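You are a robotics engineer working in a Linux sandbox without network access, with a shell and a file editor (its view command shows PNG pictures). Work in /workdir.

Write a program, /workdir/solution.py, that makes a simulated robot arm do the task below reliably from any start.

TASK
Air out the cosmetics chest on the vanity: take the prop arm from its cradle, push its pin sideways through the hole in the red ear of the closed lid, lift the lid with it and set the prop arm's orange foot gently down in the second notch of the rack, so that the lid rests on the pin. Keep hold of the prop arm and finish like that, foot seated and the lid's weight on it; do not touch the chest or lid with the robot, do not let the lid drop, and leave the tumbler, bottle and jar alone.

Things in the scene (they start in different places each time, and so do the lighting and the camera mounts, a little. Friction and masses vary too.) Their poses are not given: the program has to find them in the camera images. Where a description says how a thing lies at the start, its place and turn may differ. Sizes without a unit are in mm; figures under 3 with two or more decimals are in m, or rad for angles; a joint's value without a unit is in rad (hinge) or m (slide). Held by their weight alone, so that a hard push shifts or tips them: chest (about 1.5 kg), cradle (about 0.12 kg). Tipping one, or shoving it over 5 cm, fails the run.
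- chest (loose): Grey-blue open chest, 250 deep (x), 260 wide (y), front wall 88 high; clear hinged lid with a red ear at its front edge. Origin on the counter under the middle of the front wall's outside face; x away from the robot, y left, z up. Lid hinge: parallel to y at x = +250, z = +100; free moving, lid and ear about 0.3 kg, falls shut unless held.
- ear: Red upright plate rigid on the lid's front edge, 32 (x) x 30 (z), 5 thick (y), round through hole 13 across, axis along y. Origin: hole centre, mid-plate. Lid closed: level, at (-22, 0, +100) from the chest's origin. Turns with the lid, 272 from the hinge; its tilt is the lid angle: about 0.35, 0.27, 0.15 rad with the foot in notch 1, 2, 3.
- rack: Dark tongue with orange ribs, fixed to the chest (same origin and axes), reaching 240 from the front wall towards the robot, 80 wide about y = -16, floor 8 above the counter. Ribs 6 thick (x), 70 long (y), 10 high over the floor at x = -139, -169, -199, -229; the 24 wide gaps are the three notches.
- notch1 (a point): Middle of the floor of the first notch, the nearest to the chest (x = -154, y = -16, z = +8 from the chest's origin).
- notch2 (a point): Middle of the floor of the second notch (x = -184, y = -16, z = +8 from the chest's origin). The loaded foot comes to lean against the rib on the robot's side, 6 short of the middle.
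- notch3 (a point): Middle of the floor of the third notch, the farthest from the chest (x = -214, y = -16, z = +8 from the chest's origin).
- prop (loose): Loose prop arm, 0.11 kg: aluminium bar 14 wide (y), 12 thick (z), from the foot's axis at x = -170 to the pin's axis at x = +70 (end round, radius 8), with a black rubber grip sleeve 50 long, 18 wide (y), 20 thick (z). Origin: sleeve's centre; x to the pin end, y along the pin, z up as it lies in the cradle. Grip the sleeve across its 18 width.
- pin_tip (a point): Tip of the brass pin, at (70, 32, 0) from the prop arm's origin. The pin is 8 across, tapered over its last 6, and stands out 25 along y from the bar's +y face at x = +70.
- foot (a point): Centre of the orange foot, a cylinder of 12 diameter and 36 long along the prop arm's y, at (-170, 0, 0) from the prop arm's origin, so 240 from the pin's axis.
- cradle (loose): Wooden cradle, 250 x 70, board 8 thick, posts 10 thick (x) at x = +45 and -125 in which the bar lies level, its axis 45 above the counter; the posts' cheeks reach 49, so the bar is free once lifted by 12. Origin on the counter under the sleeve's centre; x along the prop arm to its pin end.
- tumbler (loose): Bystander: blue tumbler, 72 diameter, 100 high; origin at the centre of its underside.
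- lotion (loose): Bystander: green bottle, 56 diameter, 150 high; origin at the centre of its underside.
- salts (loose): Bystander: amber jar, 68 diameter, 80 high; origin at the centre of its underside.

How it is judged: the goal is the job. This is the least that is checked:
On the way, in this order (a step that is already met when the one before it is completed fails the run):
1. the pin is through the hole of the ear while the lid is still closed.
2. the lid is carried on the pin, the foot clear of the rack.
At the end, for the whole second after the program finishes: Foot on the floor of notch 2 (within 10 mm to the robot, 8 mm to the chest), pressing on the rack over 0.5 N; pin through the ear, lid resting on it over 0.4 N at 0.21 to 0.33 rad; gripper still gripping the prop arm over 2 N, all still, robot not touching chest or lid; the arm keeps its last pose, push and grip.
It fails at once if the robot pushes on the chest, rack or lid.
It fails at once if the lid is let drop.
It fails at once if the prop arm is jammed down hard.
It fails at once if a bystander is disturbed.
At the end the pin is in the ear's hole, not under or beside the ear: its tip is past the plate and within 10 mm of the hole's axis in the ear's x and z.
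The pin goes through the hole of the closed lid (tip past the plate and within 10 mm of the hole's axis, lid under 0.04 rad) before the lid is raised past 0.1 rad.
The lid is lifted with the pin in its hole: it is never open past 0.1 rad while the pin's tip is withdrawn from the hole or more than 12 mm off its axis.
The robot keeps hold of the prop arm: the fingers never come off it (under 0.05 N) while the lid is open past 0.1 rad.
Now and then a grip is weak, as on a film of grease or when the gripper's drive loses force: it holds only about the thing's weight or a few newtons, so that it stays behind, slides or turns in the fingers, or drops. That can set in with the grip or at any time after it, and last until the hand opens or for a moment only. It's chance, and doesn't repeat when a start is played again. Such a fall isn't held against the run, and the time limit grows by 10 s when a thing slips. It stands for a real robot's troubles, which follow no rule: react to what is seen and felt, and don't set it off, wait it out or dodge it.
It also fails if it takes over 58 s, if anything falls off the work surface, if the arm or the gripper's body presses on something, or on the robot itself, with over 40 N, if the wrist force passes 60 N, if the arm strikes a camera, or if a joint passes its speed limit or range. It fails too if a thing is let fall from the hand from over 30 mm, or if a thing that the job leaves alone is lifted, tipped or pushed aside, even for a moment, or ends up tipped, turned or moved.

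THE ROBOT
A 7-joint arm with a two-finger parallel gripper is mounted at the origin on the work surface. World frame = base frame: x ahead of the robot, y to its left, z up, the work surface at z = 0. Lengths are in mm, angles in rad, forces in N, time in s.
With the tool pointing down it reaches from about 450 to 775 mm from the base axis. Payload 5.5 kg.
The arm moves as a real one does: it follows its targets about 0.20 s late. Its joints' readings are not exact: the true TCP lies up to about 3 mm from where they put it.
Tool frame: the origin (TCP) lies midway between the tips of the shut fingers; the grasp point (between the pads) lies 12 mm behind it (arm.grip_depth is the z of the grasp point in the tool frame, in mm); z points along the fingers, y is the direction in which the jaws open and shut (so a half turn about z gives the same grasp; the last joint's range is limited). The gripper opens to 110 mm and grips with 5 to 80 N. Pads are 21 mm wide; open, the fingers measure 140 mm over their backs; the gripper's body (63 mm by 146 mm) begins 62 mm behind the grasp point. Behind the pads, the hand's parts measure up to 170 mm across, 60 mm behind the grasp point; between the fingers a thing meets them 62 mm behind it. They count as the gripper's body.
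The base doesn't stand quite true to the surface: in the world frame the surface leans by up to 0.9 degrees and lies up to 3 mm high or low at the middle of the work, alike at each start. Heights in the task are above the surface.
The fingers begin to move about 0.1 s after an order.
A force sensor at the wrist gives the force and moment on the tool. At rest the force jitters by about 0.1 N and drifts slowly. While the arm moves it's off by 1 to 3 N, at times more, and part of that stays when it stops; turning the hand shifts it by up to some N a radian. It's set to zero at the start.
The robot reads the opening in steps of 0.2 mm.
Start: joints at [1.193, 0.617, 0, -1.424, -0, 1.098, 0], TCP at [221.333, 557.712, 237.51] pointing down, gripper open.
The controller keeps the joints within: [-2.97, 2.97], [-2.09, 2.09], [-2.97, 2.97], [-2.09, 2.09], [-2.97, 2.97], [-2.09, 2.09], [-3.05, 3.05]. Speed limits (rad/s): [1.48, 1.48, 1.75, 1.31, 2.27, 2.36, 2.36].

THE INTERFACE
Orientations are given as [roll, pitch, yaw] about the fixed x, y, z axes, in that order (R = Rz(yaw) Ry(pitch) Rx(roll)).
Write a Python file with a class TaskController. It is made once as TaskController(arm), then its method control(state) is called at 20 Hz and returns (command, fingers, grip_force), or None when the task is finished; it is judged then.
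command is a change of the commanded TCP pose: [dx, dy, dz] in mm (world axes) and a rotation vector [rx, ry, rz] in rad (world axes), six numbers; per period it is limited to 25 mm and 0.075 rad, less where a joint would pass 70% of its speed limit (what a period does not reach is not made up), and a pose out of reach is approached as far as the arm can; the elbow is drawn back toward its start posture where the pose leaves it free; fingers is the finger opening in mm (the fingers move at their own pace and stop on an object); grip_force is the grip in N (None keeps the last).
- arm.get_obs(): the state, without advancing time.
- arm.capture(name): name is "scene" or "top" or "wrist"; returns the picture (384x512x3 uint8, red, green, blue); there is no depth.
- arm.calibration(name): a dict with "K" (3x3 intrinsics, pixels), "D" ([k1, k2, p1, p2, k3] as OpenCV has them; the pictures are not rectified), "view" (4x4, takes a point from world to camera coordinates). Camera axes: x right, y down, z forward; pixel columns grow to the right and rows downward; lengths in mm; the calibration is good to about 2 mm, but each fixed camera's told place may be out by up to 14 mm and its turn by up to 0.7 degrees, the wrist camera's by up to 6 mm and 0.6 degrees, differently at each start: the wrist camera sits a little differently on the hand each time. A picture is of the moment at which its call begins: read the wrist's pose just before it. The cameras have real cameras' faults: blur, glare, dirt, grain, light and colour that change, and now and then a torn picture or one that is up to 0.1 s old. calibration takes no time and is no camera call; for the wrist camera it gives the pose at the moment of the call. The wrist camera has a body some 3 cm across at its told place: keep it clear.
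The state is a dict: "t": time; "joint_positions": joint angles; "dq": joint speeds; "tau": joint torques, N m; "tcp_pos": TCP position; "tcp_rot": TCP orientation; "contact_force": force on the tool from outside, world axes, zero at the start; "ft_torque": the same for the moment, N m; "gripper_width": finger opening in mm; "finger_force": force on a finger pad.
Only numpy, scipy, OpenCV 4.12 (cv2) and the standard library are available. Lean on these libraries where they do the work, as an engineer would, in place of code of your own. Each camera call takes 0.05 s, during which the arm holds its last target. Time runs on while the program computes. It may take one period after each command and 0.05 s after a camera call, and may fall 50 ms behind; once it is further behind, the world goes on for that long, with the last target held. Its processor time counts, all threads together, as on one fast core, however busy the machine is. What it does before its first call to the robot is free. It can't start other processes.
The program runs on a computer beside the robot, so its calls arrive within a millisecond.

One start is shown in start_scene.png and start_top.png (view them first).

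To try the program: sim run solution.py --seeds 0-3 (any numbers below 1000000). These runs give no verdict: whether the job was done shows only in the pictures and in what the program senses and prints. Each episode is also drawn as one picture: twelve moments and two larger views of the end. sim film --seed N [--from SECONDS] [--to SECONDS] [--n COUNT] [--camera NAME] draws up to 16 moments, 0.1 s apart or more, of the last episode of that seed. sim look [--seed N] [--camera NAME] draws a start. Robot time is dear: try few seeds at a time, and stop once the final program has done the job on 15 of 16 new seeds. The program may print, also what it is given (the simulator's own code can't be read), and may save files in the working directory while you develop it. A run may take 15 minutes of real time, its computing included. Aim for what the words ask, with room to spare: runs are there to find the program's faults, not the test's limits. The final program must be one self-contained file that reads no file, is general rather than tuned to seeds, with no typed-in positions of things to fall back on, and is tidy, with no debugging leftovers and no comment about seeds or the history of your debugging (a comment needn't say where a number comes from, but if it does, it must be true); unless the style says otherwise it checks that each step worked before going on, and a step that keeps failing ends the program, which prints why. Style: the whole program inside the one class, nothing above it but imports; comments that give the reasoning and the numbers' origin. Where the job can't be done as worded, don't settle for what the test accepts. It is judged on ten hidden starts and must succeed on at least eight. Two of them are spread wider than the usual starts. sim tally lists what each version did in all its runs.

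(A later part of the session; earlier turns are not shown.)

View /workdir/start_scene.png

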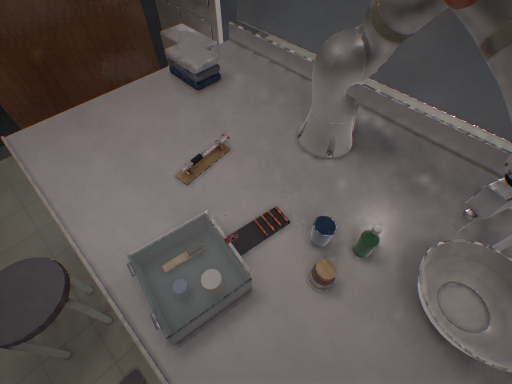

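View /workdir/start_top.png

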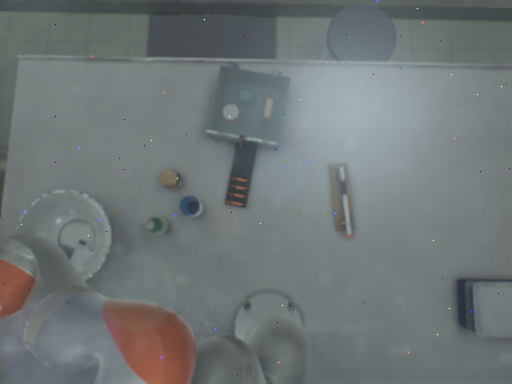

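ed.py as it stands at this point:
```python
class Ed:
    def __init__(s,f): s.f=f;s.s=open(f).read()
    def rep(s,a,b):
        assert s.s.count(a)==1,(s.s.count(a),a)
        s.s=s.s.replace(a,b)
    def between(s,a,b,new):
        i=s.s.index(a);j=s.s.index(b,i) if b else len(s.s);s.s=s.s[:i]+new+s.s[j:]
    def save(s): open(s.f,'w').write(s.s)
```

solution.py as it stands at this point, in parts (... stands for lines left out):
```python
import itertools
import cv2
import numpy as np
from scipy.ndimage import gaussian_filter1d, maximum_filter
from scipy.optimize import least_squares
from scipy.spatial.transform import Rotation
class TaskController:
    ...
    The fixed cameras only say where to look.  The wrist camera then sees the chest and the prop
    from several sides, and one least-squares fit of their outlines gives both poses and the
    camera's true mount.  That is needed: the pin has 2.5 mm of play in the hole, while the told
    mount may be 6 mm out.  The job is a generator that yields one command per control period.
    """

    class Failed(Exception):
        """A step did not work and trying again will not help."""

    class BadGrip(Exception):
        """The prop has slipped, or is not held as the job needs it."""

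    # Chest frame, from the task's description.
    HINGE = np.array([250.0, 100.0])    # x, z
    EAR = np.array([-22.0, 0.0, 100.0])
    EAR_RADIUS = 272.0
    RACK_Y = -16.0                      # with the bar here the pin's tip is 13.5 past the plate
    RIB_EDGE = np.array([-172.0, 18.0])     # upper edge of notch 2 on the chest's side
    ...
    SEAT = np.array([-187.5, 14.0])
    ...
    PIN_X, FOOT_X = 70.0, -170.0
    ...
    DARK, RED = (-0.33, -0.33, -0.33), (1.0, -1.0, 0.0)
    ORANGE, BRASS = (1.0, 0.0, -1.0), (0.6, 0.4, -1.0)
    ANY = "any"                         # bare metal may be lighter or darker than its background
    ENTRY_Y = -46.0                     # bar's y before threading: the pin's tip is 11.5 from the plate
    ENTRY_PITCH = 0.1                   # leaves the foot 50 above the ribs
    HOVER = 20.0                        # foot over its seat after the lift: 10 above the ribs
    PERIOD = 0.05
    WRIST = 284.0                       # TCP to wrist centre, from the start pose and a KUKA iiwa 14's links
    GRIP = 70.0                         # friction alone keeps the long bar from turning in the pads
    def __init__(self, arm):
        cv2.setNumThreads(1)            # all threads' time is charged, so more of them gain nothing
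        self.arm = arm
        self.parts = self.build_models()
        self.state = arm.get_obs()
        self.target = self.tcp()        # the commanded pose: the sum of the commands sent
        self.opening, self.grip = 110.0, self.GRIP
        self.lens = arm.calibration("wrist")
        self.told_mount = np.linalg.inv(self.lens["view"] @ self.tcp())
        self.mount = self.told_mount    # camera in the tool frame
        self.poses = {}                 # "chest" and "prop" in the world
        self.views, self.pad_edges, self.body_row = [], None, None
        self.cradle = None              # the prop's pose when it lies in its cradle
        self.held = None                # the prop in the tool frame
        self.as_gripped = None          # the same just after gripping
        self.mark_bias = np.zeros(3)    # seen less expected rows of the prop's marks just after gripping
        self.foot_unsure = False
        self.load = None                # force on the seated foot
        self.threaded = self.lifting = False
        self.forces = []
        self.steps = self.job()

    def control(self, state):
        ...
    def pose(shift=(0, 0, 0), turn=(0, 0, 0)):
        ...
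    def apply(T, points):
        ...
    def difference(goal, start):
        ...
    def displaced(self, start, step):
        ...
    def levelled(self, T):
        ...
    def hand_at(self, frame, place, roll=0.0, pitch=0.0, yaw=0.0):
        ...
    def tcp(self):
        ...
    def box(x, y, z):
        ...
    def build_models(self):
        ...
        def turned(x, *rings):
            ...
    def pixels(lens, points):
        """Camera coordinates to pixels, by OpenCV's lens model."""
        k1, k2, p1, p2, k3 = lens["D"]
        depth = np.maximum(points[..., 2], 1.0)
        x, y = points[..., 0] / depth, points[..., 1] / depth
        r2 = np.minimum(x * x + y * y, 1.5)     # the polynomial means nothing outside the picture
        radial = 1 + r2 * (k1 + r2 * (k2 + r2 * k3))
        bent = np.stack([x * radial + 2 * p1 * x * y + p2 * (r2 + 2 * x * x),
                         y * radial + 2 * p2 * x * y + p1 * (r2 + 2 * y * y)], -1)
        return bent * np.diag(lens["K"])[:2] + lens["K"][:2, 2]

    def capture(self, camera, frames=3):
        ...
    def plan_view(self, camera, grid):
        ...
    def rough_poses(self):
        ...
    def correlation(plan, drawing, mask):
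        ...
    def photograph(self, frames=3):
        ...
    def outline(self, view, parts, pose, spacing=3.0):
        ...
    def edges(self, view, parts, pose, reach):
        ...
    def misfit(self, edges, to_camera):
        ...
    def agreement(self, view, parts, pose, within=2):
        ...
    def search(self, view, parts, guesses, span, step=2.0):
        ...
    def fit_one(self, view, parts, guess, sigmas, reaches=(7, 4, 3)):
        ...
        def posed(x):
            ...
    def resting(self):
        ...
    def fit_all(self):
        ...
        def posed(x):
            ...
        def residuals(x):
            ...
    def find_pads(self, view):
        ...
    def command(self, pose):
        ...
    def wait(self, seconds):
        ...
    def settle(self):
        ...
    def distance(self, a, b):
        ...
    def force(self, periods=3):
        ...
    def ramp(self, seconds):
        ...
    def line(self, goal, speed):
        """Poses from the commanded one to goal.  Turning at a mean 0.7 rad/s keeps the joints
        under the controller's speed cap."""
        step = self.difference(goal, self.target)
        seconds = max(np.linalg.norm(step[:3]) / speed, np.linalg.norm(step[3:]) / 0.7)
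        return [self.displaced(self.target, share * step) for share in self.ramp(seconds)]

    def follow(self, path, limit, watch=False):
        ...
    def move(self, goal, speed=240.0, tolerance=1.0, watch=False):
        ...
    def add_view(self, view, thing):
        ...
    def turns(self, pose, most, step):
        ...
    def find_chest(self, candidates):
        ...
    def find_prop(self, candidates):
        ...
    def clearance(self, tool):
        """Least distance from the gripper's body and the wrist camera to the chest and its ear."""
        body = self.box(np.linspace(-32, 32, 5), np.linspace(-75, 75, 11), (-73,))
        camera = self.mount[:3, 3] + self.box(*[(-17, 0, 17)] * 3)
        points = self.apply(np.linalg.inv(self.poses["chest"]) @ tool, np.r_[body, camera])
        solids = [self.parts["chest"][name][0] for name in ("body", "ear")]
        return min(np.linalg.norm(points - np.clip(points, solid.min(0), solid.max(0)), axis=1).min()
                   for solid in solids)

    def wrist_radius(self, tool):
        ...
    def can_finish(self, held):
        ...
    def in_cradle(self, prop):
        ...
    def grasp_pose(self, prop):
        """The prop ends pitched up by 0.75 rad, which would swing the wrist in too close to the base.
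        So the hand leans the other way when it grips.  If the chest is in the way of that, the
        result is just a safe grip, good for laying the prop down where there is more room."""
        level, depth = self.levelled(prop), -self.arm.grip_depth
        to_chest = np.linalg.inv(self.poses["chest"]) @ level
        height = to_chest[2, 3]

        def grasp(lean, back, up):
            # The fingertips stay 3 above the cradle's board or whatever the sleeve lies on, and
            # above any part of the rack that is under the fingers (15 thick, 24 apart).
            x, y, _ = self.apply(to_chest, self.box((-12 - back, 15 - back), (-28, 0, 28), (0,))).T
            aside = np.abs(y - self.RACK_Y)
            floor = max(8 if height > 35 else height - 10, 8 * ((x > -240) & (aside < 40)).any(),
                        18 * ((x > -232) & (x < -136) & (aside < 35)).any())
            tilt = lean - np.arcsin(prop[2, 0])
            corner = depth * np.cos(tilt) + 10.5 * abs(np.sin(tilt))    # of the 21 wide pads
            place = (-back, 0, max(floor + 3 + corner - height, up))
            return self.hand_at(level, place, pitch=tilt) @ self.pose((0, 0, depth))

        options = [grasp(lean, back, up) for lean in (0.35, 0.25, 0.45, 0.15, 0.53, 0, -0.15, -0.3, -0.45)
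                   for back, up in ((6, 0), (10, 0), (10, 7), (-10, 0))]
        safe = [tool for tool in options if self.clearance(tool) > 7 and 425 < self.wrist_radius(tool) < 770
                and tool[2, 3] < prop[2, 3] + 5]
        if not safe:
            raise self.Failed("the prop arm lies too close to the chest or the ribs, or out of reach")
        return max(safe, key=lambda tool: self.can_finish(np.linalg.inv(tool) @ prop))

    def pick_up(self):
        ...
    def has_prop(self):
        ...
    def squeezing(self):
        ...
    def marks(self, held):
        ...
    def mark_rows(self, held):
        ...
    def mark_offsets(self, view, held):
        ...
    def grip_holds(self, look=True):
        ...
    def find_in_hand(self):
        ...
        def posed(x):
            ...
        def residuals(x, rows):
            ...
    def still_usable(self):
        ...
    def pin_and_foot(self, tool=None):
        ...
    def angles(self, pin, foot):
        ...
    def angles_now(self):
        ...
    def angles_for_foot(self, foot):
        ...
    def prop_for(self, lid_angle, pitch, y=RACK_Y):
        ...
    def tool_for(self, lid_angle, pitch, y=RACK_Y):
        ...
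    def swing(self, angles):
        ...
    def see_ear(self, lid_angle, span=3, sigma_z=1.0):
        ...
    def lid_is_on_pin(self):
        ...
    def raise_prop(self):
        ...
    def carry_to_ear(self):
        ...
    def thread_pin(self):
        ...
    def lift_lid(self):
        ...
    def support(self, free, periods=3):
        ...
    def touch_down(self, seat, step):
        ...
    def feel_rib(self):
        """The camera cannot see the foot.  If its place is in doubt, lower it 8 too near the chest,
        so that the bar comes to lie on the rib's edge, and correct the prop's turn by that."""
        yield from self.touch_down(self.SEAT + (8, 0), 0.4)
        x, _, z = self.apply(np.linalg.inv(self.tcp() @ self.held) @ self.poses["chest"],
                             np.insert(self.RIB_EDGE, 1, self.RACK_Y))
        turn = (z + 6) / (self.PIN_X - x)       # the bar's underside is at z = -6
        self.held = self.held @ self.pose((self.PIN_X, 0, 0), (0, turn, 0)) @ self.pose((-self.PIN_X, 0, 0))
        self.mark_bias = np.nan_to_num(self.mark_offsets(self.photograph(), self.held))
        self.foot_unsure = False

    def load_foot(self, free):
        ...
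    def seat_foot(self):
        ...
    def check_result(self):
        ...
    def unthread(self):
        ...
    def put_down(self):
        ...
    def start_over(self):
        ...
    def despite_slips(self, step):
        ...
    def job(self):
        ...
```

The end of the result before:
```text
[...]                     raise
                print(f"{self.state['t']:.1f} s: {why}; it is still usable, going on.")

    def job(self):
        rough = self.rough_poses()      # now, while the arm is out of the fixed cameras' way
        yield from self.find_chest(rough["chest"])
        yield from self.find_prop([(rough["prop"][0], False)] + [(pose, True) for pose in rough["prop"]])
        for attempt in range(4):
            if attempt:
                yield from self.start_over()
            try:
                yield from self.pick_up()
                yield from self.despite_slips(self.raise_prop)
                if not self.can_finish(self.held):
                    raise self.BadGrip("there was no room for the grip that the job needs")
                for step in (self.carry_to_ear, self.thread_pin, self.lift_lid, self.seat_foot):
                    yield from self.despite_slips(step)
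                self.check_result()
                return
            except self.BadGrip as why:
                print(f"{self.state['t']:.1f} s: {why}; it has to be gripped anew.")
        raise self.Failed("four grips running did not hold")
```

```bash
cd /workdir; python3 - <<'E'
from ed import Ed
e=Ed('dev.py')
e.rep('''"""Camera coordinates to pixels, by OpenCV's lens model."""''','''"""Camera coordinates to pixels, by OpenCV's lens model.  (cv2.projectPoints also works out
        a Jacobian, which is too dear for the millions of points of a search.)"""''')
e.rep("Turning at a mean 0.7 rad/s keeps the joints\n        under","Turning at a mean 0.7 rad/s as a rule keeps the\n        joints under")
e.rep("        self.foot_unsure = False\n        self.load","        self.foot_unsure = False        # set by a slip, cleared by feel_rib()\n        self.load")
e.rep('''        body = self.box(np.linspace(-32''','''        # The task's sizes, rounded up: body 63 x 146 from 62 behind the grasp point, camera 30 across.
        body = self.box(np.linspace(-32''')
e.rep('''        options = [grasp(lean''','''        # In order of preference.  Gripping behind the sleeve's middle shows the camera its rear end.
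        options = [grasp(lean''')
e.rep('''        """A step did not work and trying again will not help."""''','''        """A step did not work, and its tries are used up."""''')
e.save()
E
grep -v 'self\.note(' dev.py > solution.py; sim run solution.py --seeds 100-107 | grep -v '^  printed'
```

```text
seed 100: ran (40.74 s, 1.39 s of it while the program computed)
  peaks (forces smoothed over 0.04 s; joint_speed as a share of its limit): {'wrist_N': 3.31, 'joint_speed': 0.64}
    14.9 s: the prop slipped in the fingers; it has to be gripped anew.
    Done: the lid rests on the pin, and the foot is in notch 2 (x -187.5, z 12.9 mm from the chest's origin) with 3.3 N on it.
seed 101: ran (30.97 s, 1.38 s of it while the program computed)
  peaks (forces smoothed over 0.04 s; joint_speed as a share of its limit): {'wrist_N': 2.52, 'joint_speed': 0.48}
    Done: the lid rests on the pin, and the foot is in notch 2 (x -187.5, z 13.3 mm from the chest's origin) with 1.9 N on it.
seed 102: ran (30.39 s, 1.29 s of it while the program computed)
  peaks (forces smoothed over 0.04 s; joint_speed as a share of its limit): {'wrist_N': 2.71, 'joint_speed': 0.5}
    Done: the lid rests on the pin, and the foot is in notch 2 (x -187.6, z 13.4 mm from the chest's origin) with 2.6 N on it.
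seed 103: ran (30.92 s, 1.27 s of it while the program computed)
  peaks (forces smoothed over 0.04 s; joint_speed as a share of its limit): {'wrist_N': 3.01, 'joint_speed': 0.62}
    Done: the lid rests on the pin, and the foot is in notch 2 (x -187.6, z 12.7 mm from the chest's origin) with 1.8 N on it.
seed 104: ran (30.87 s, 1.38 s of it while the program computed)
  peaks (forces smoothed over 0.04 s; joint_speed as a share of its limit): {'wrist_N': 2.77, 'joint_speed': 0.63}
    Done: the lid rests on the pin, and the foot is in notch 2 (x -187.3, z 12.8 mm from the chest's origin) with 3.0 N on it.
seed 105: ran (36.43 s, 1.43 s of it while the program computed)
  peaks (forces smoothed over 0.04 s; joint_speed as a share of its limit): {'wrist_N': 4.13, 'joint_speed': 0.58}
    18.5 s: the prop slipped in the fingers; it is still usable, going on.
    Done: the lid rests on the pin, and the foot is in notch 2 (x -187.6, z 13.7 mm from the chest's origin) with 2.7 N on it.
seed 106: ran (31.69 s, 1.39 s of it while the program computed)
  peaks (forces smoothed over 0.04 s; joint_speed as a share of its limit): {'wrist_N': 2.59, 'joint_speed': 0.63}
    Done: the lid rests on the pin, and the foot is in notch 2 (x -187.5, z 13.4 mm from the chest's origin) with 2.3 N on it.
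seed 107: ran (31.3 s, 1.45 s of it while the program computed)
  peaks (forces smoothed over 0.04 s; joint_speed as a share of its limit): {'wrist_N': 2.78, 'joint_speed': 0.52}
    Done: the lid rests on the pin, and the foot is in notch 2 (x -187.5, z 13.6 mm from the chest's origin) with 2.0 N on it.
seed 100 drawn, picture: /workdir/pics/film_63_100.png
seed 101 drawn, picture: /workdir/pics/film_63_101.png
seed 102 drawn, picture: /workdir/pics/film_63_102.png
seed 103 drawn, picture: /workdir/pics/film_63_103.png
seed 104 drawn, picture: /workdir/pics/film_63_104.png
seed 105 drawn, picture: /workdir/pics/film_63_105.png
seed 106 drawn, picture: /workdir/pics/film_63_106.png
seed 107 drawn, picture: /workdir/pics/film_63_107.png
8 run
```

```bash
cd /workdir; sim run solution.py --seeds 108-115 | grep -v -e '^  printed' -e drawn; python3 - <<'E'
import cv2,glob,numpy as np
I=[cv2.resize(cv2.imread(glob.glob(f'pics/film_*_{s}.png')[0])[675:],None,fx=.42,fy=.42,interpolation=cv2.INTER_AREA) for s in range(100,116)]
cv2.imwrite('m.png',np.vstack([np.hstack(I[k*4:k*4+4]) for k in range(4)]))
E
```

View /workdir/m.png

```text
seed 108: ran (32.07 s, 1.32 s of it while the program computed)
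  peaks (forces smoothed over 0.04 s; joint_speed as a share of its limit): {'wrist_N': 2.98, 'joint_speed': 0.49}
    Done: the lid rests on the pin, and the foot is in notch 2 (x -187.7, z 13.2 mm from the chest's origin) with 3.3 N on it.
seed 109: ran (30.12 s, 1.32 s of it while the program computed)
  peaks (forces smoothed over 0.04 s; joint_speed as a share of its limit): {'wrist_N': 3.32, 'joint_speed': 0.42}
    Done: the lid rests on the pin, and the foot is in notch 2 (x -187.7, z 12.8 mm from the chest's origin) with 1.9 N on it.
seed 110: ran (34.93 s, 1.43 s of it while the program computed)
  peaks (forces smoothed over 0.04 s; joint_speed as a share of its limit): {'wrist_N': 3.04, 'joint_speed': 0.64}
    Done: the lid rests on the pin, and the foot is in notch 2 (x -187.4, z 13.5 mm from the chest's origin) with 1.9 N on it.
seed 111: ran (32.69 s, 1.34 s of it while the program computed)
  peaks (forces smoothed over 0.04 s; joint_speed as a share of its limit): {'wrist_N': 3.13, 'joint_speed': 0.66}
    Done: the lid rests on the pin, and the foot is in notch 2 (x -187.4, z 12.5 mm from the chest's origin) with 3.1 N on it.
seed 112: ran (31.23 s, 1.28 s of it while the program computed)
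  peaks (forces smoothed over 0.04 s; joint_speed as a share of its limit): {'wrist_N': 2.95, 'joint_speed': 0.6}
    Done: the lid rests on the pin, and the foot is in notch 2 (x -187.6, z 13.2 mm from the chest's origin) with 2.9 N on it.
seed 113: ran (29.47 s, 1.37 s of it while the program computed)
  peaks (forces smoothed over 0.04 s; joint_speed as a share of its limit): {'wrist_N': 2.49, 'joint_speed': 0.62}
    Done: the lid rests on the pin, and the foot is in notch 2 (x -187.5, z 13.4 mm from the chest's origin) with 2.8 N on it.
seed 114: ran (31.83 s, 1.28 s of it while the program computed)
  peaks (forces smoothed over 0.04 s; joint_speed as a share of its limit): {'wrist_N': 2.66, 'joint_speed': 0.48}
    Done: the lid rests on the pin, and the foot is in notch 2 (x -187.5, z 13.5 mm from the chest's origin) with 2.7 N on it.
seed 115: ran (36.87 s, 1.52 s of it while the program computed)
  peaks (forces smoothed over 0.04 s; joint_speed as a share of its limit): {'wrist_N': 6.57, 'joint_speed': 0.48}
    17.4 s: the prop slipped in the fingers; it is still usable, going on.
    Done: the lid rests on the pin, and the foot is in notch 2 (x -187.6, z 14.5 mm from the chest's origin) with 2.7 N on it.
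8 run
```

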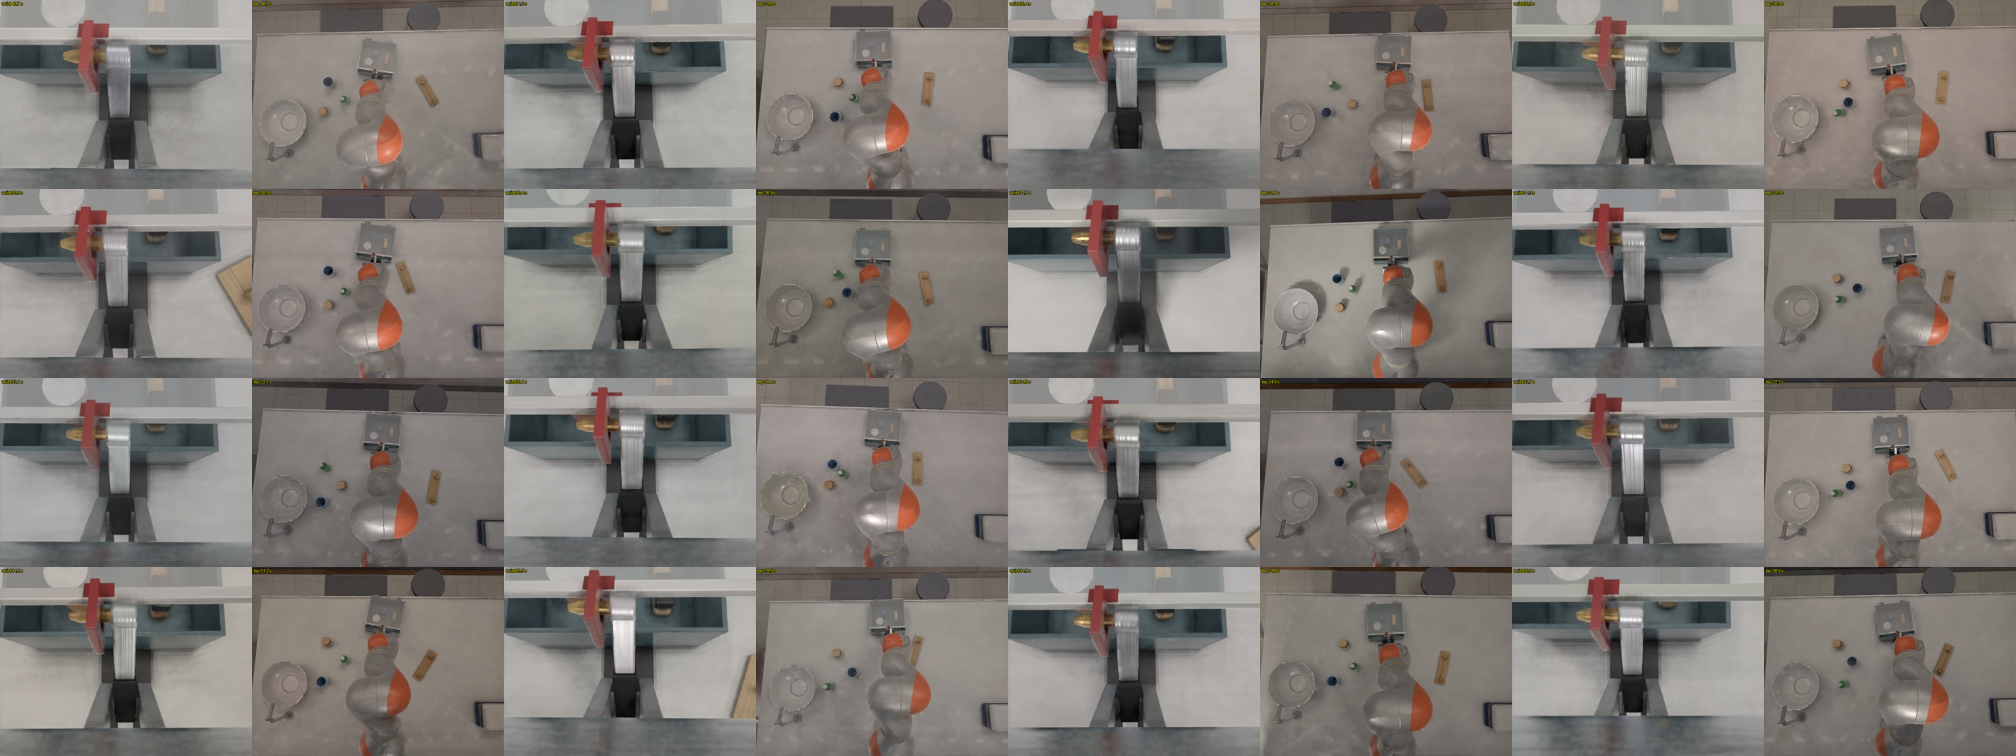

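```bash
cd /workdir; sim tally | tail -8; grep -n -i -E 'seed|note\(|pickle|open\(|debug' solution.py; p=$(sim film --seed 115 --from 36 --to 36.5 --n 1 --camera scene | sed 's/picture: //'); python3 -c "
import cv2;i=cv2.imread('$p');print(i.shape);cv2.imwrite('m.png',cv2.resize(i,None,fx=1600/i.shape[1],fy=1600/i.shape[1],interpolation=cv2.INTER_CUBIC))"
```

View /workdir/m.png

```text
version 21, probe.py: 6 runs, on seeds 10-15; peak wrist force 3 N, highest fall 0 mm, largest shift of a thing to be left alone 0 mm
version 22, inject.py: 1 runs, on seeds 10; peak wrist force 3 N, highest fall 4 mm, largest shift of a thing to be left alone 0 mm
version 23, inject.py: 1 runs, on seeds 12; peak wrist force 12 N, highest fall 0 mm, largest shift of a thing to be left alone 0 mm
version 24, inject.py: 1 runs, on seeds 10; peak wrist force 16 N, highest fall 45 mm, largest shift of a thing to be left alone 0 mm
version 25, probe.py: 3 runs, on seeds 16-18; peak wrist force 3 N, highest fall 0 mm, largest shift of a thing to be left alone 0 mm
version 26, inject.py: 1 runs, on seeds 1; peak wrist force 5 N, highest fall 0 mm, largest shift of a thing to be left alone 0 mm
version 27, inject.py: 1 runs, on seeds 14; peak wrist force 5 N, highest fall 48 mm, largest shift of a thing to be left alone 0 mm
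version 28, solution.py as it stands: 16 runs, on seeds 100-115; peak wrist force 7 N, highest fall 0 mm, largest shift of a thing to be left alone 0 mm
(450, 1200, 3)
```

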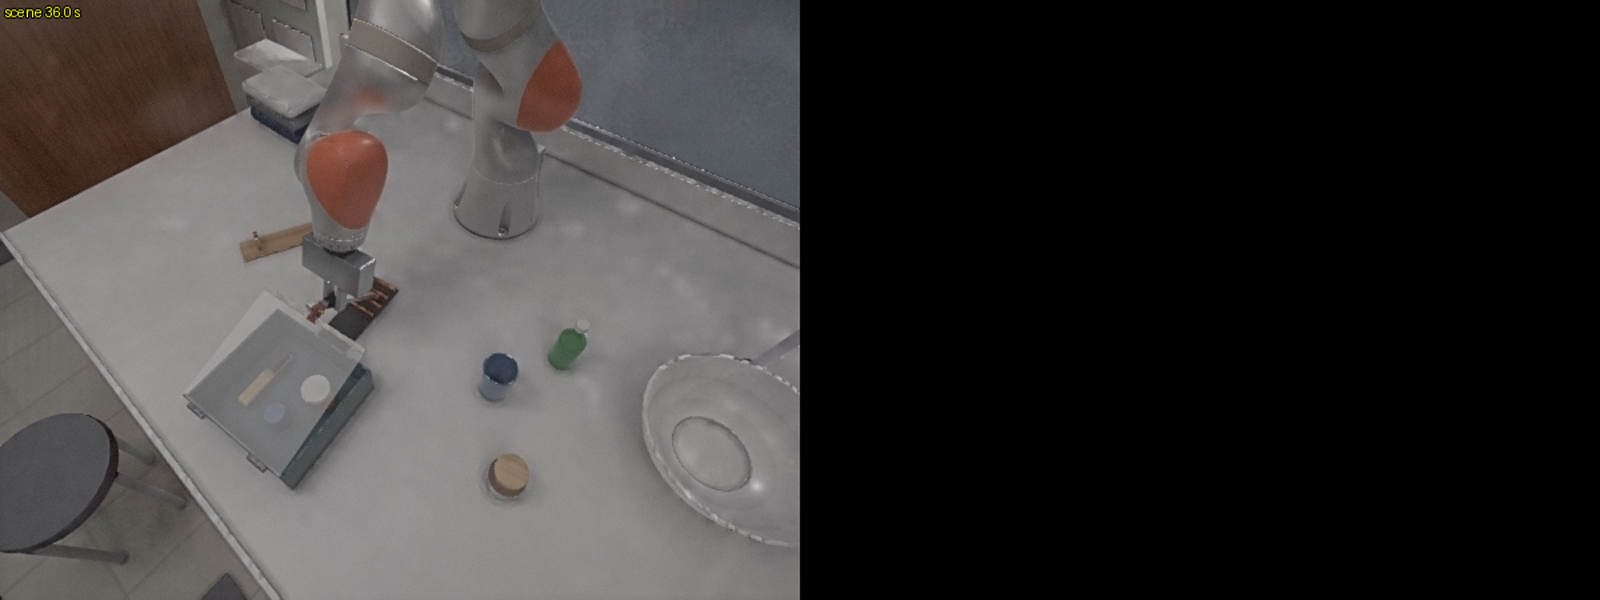

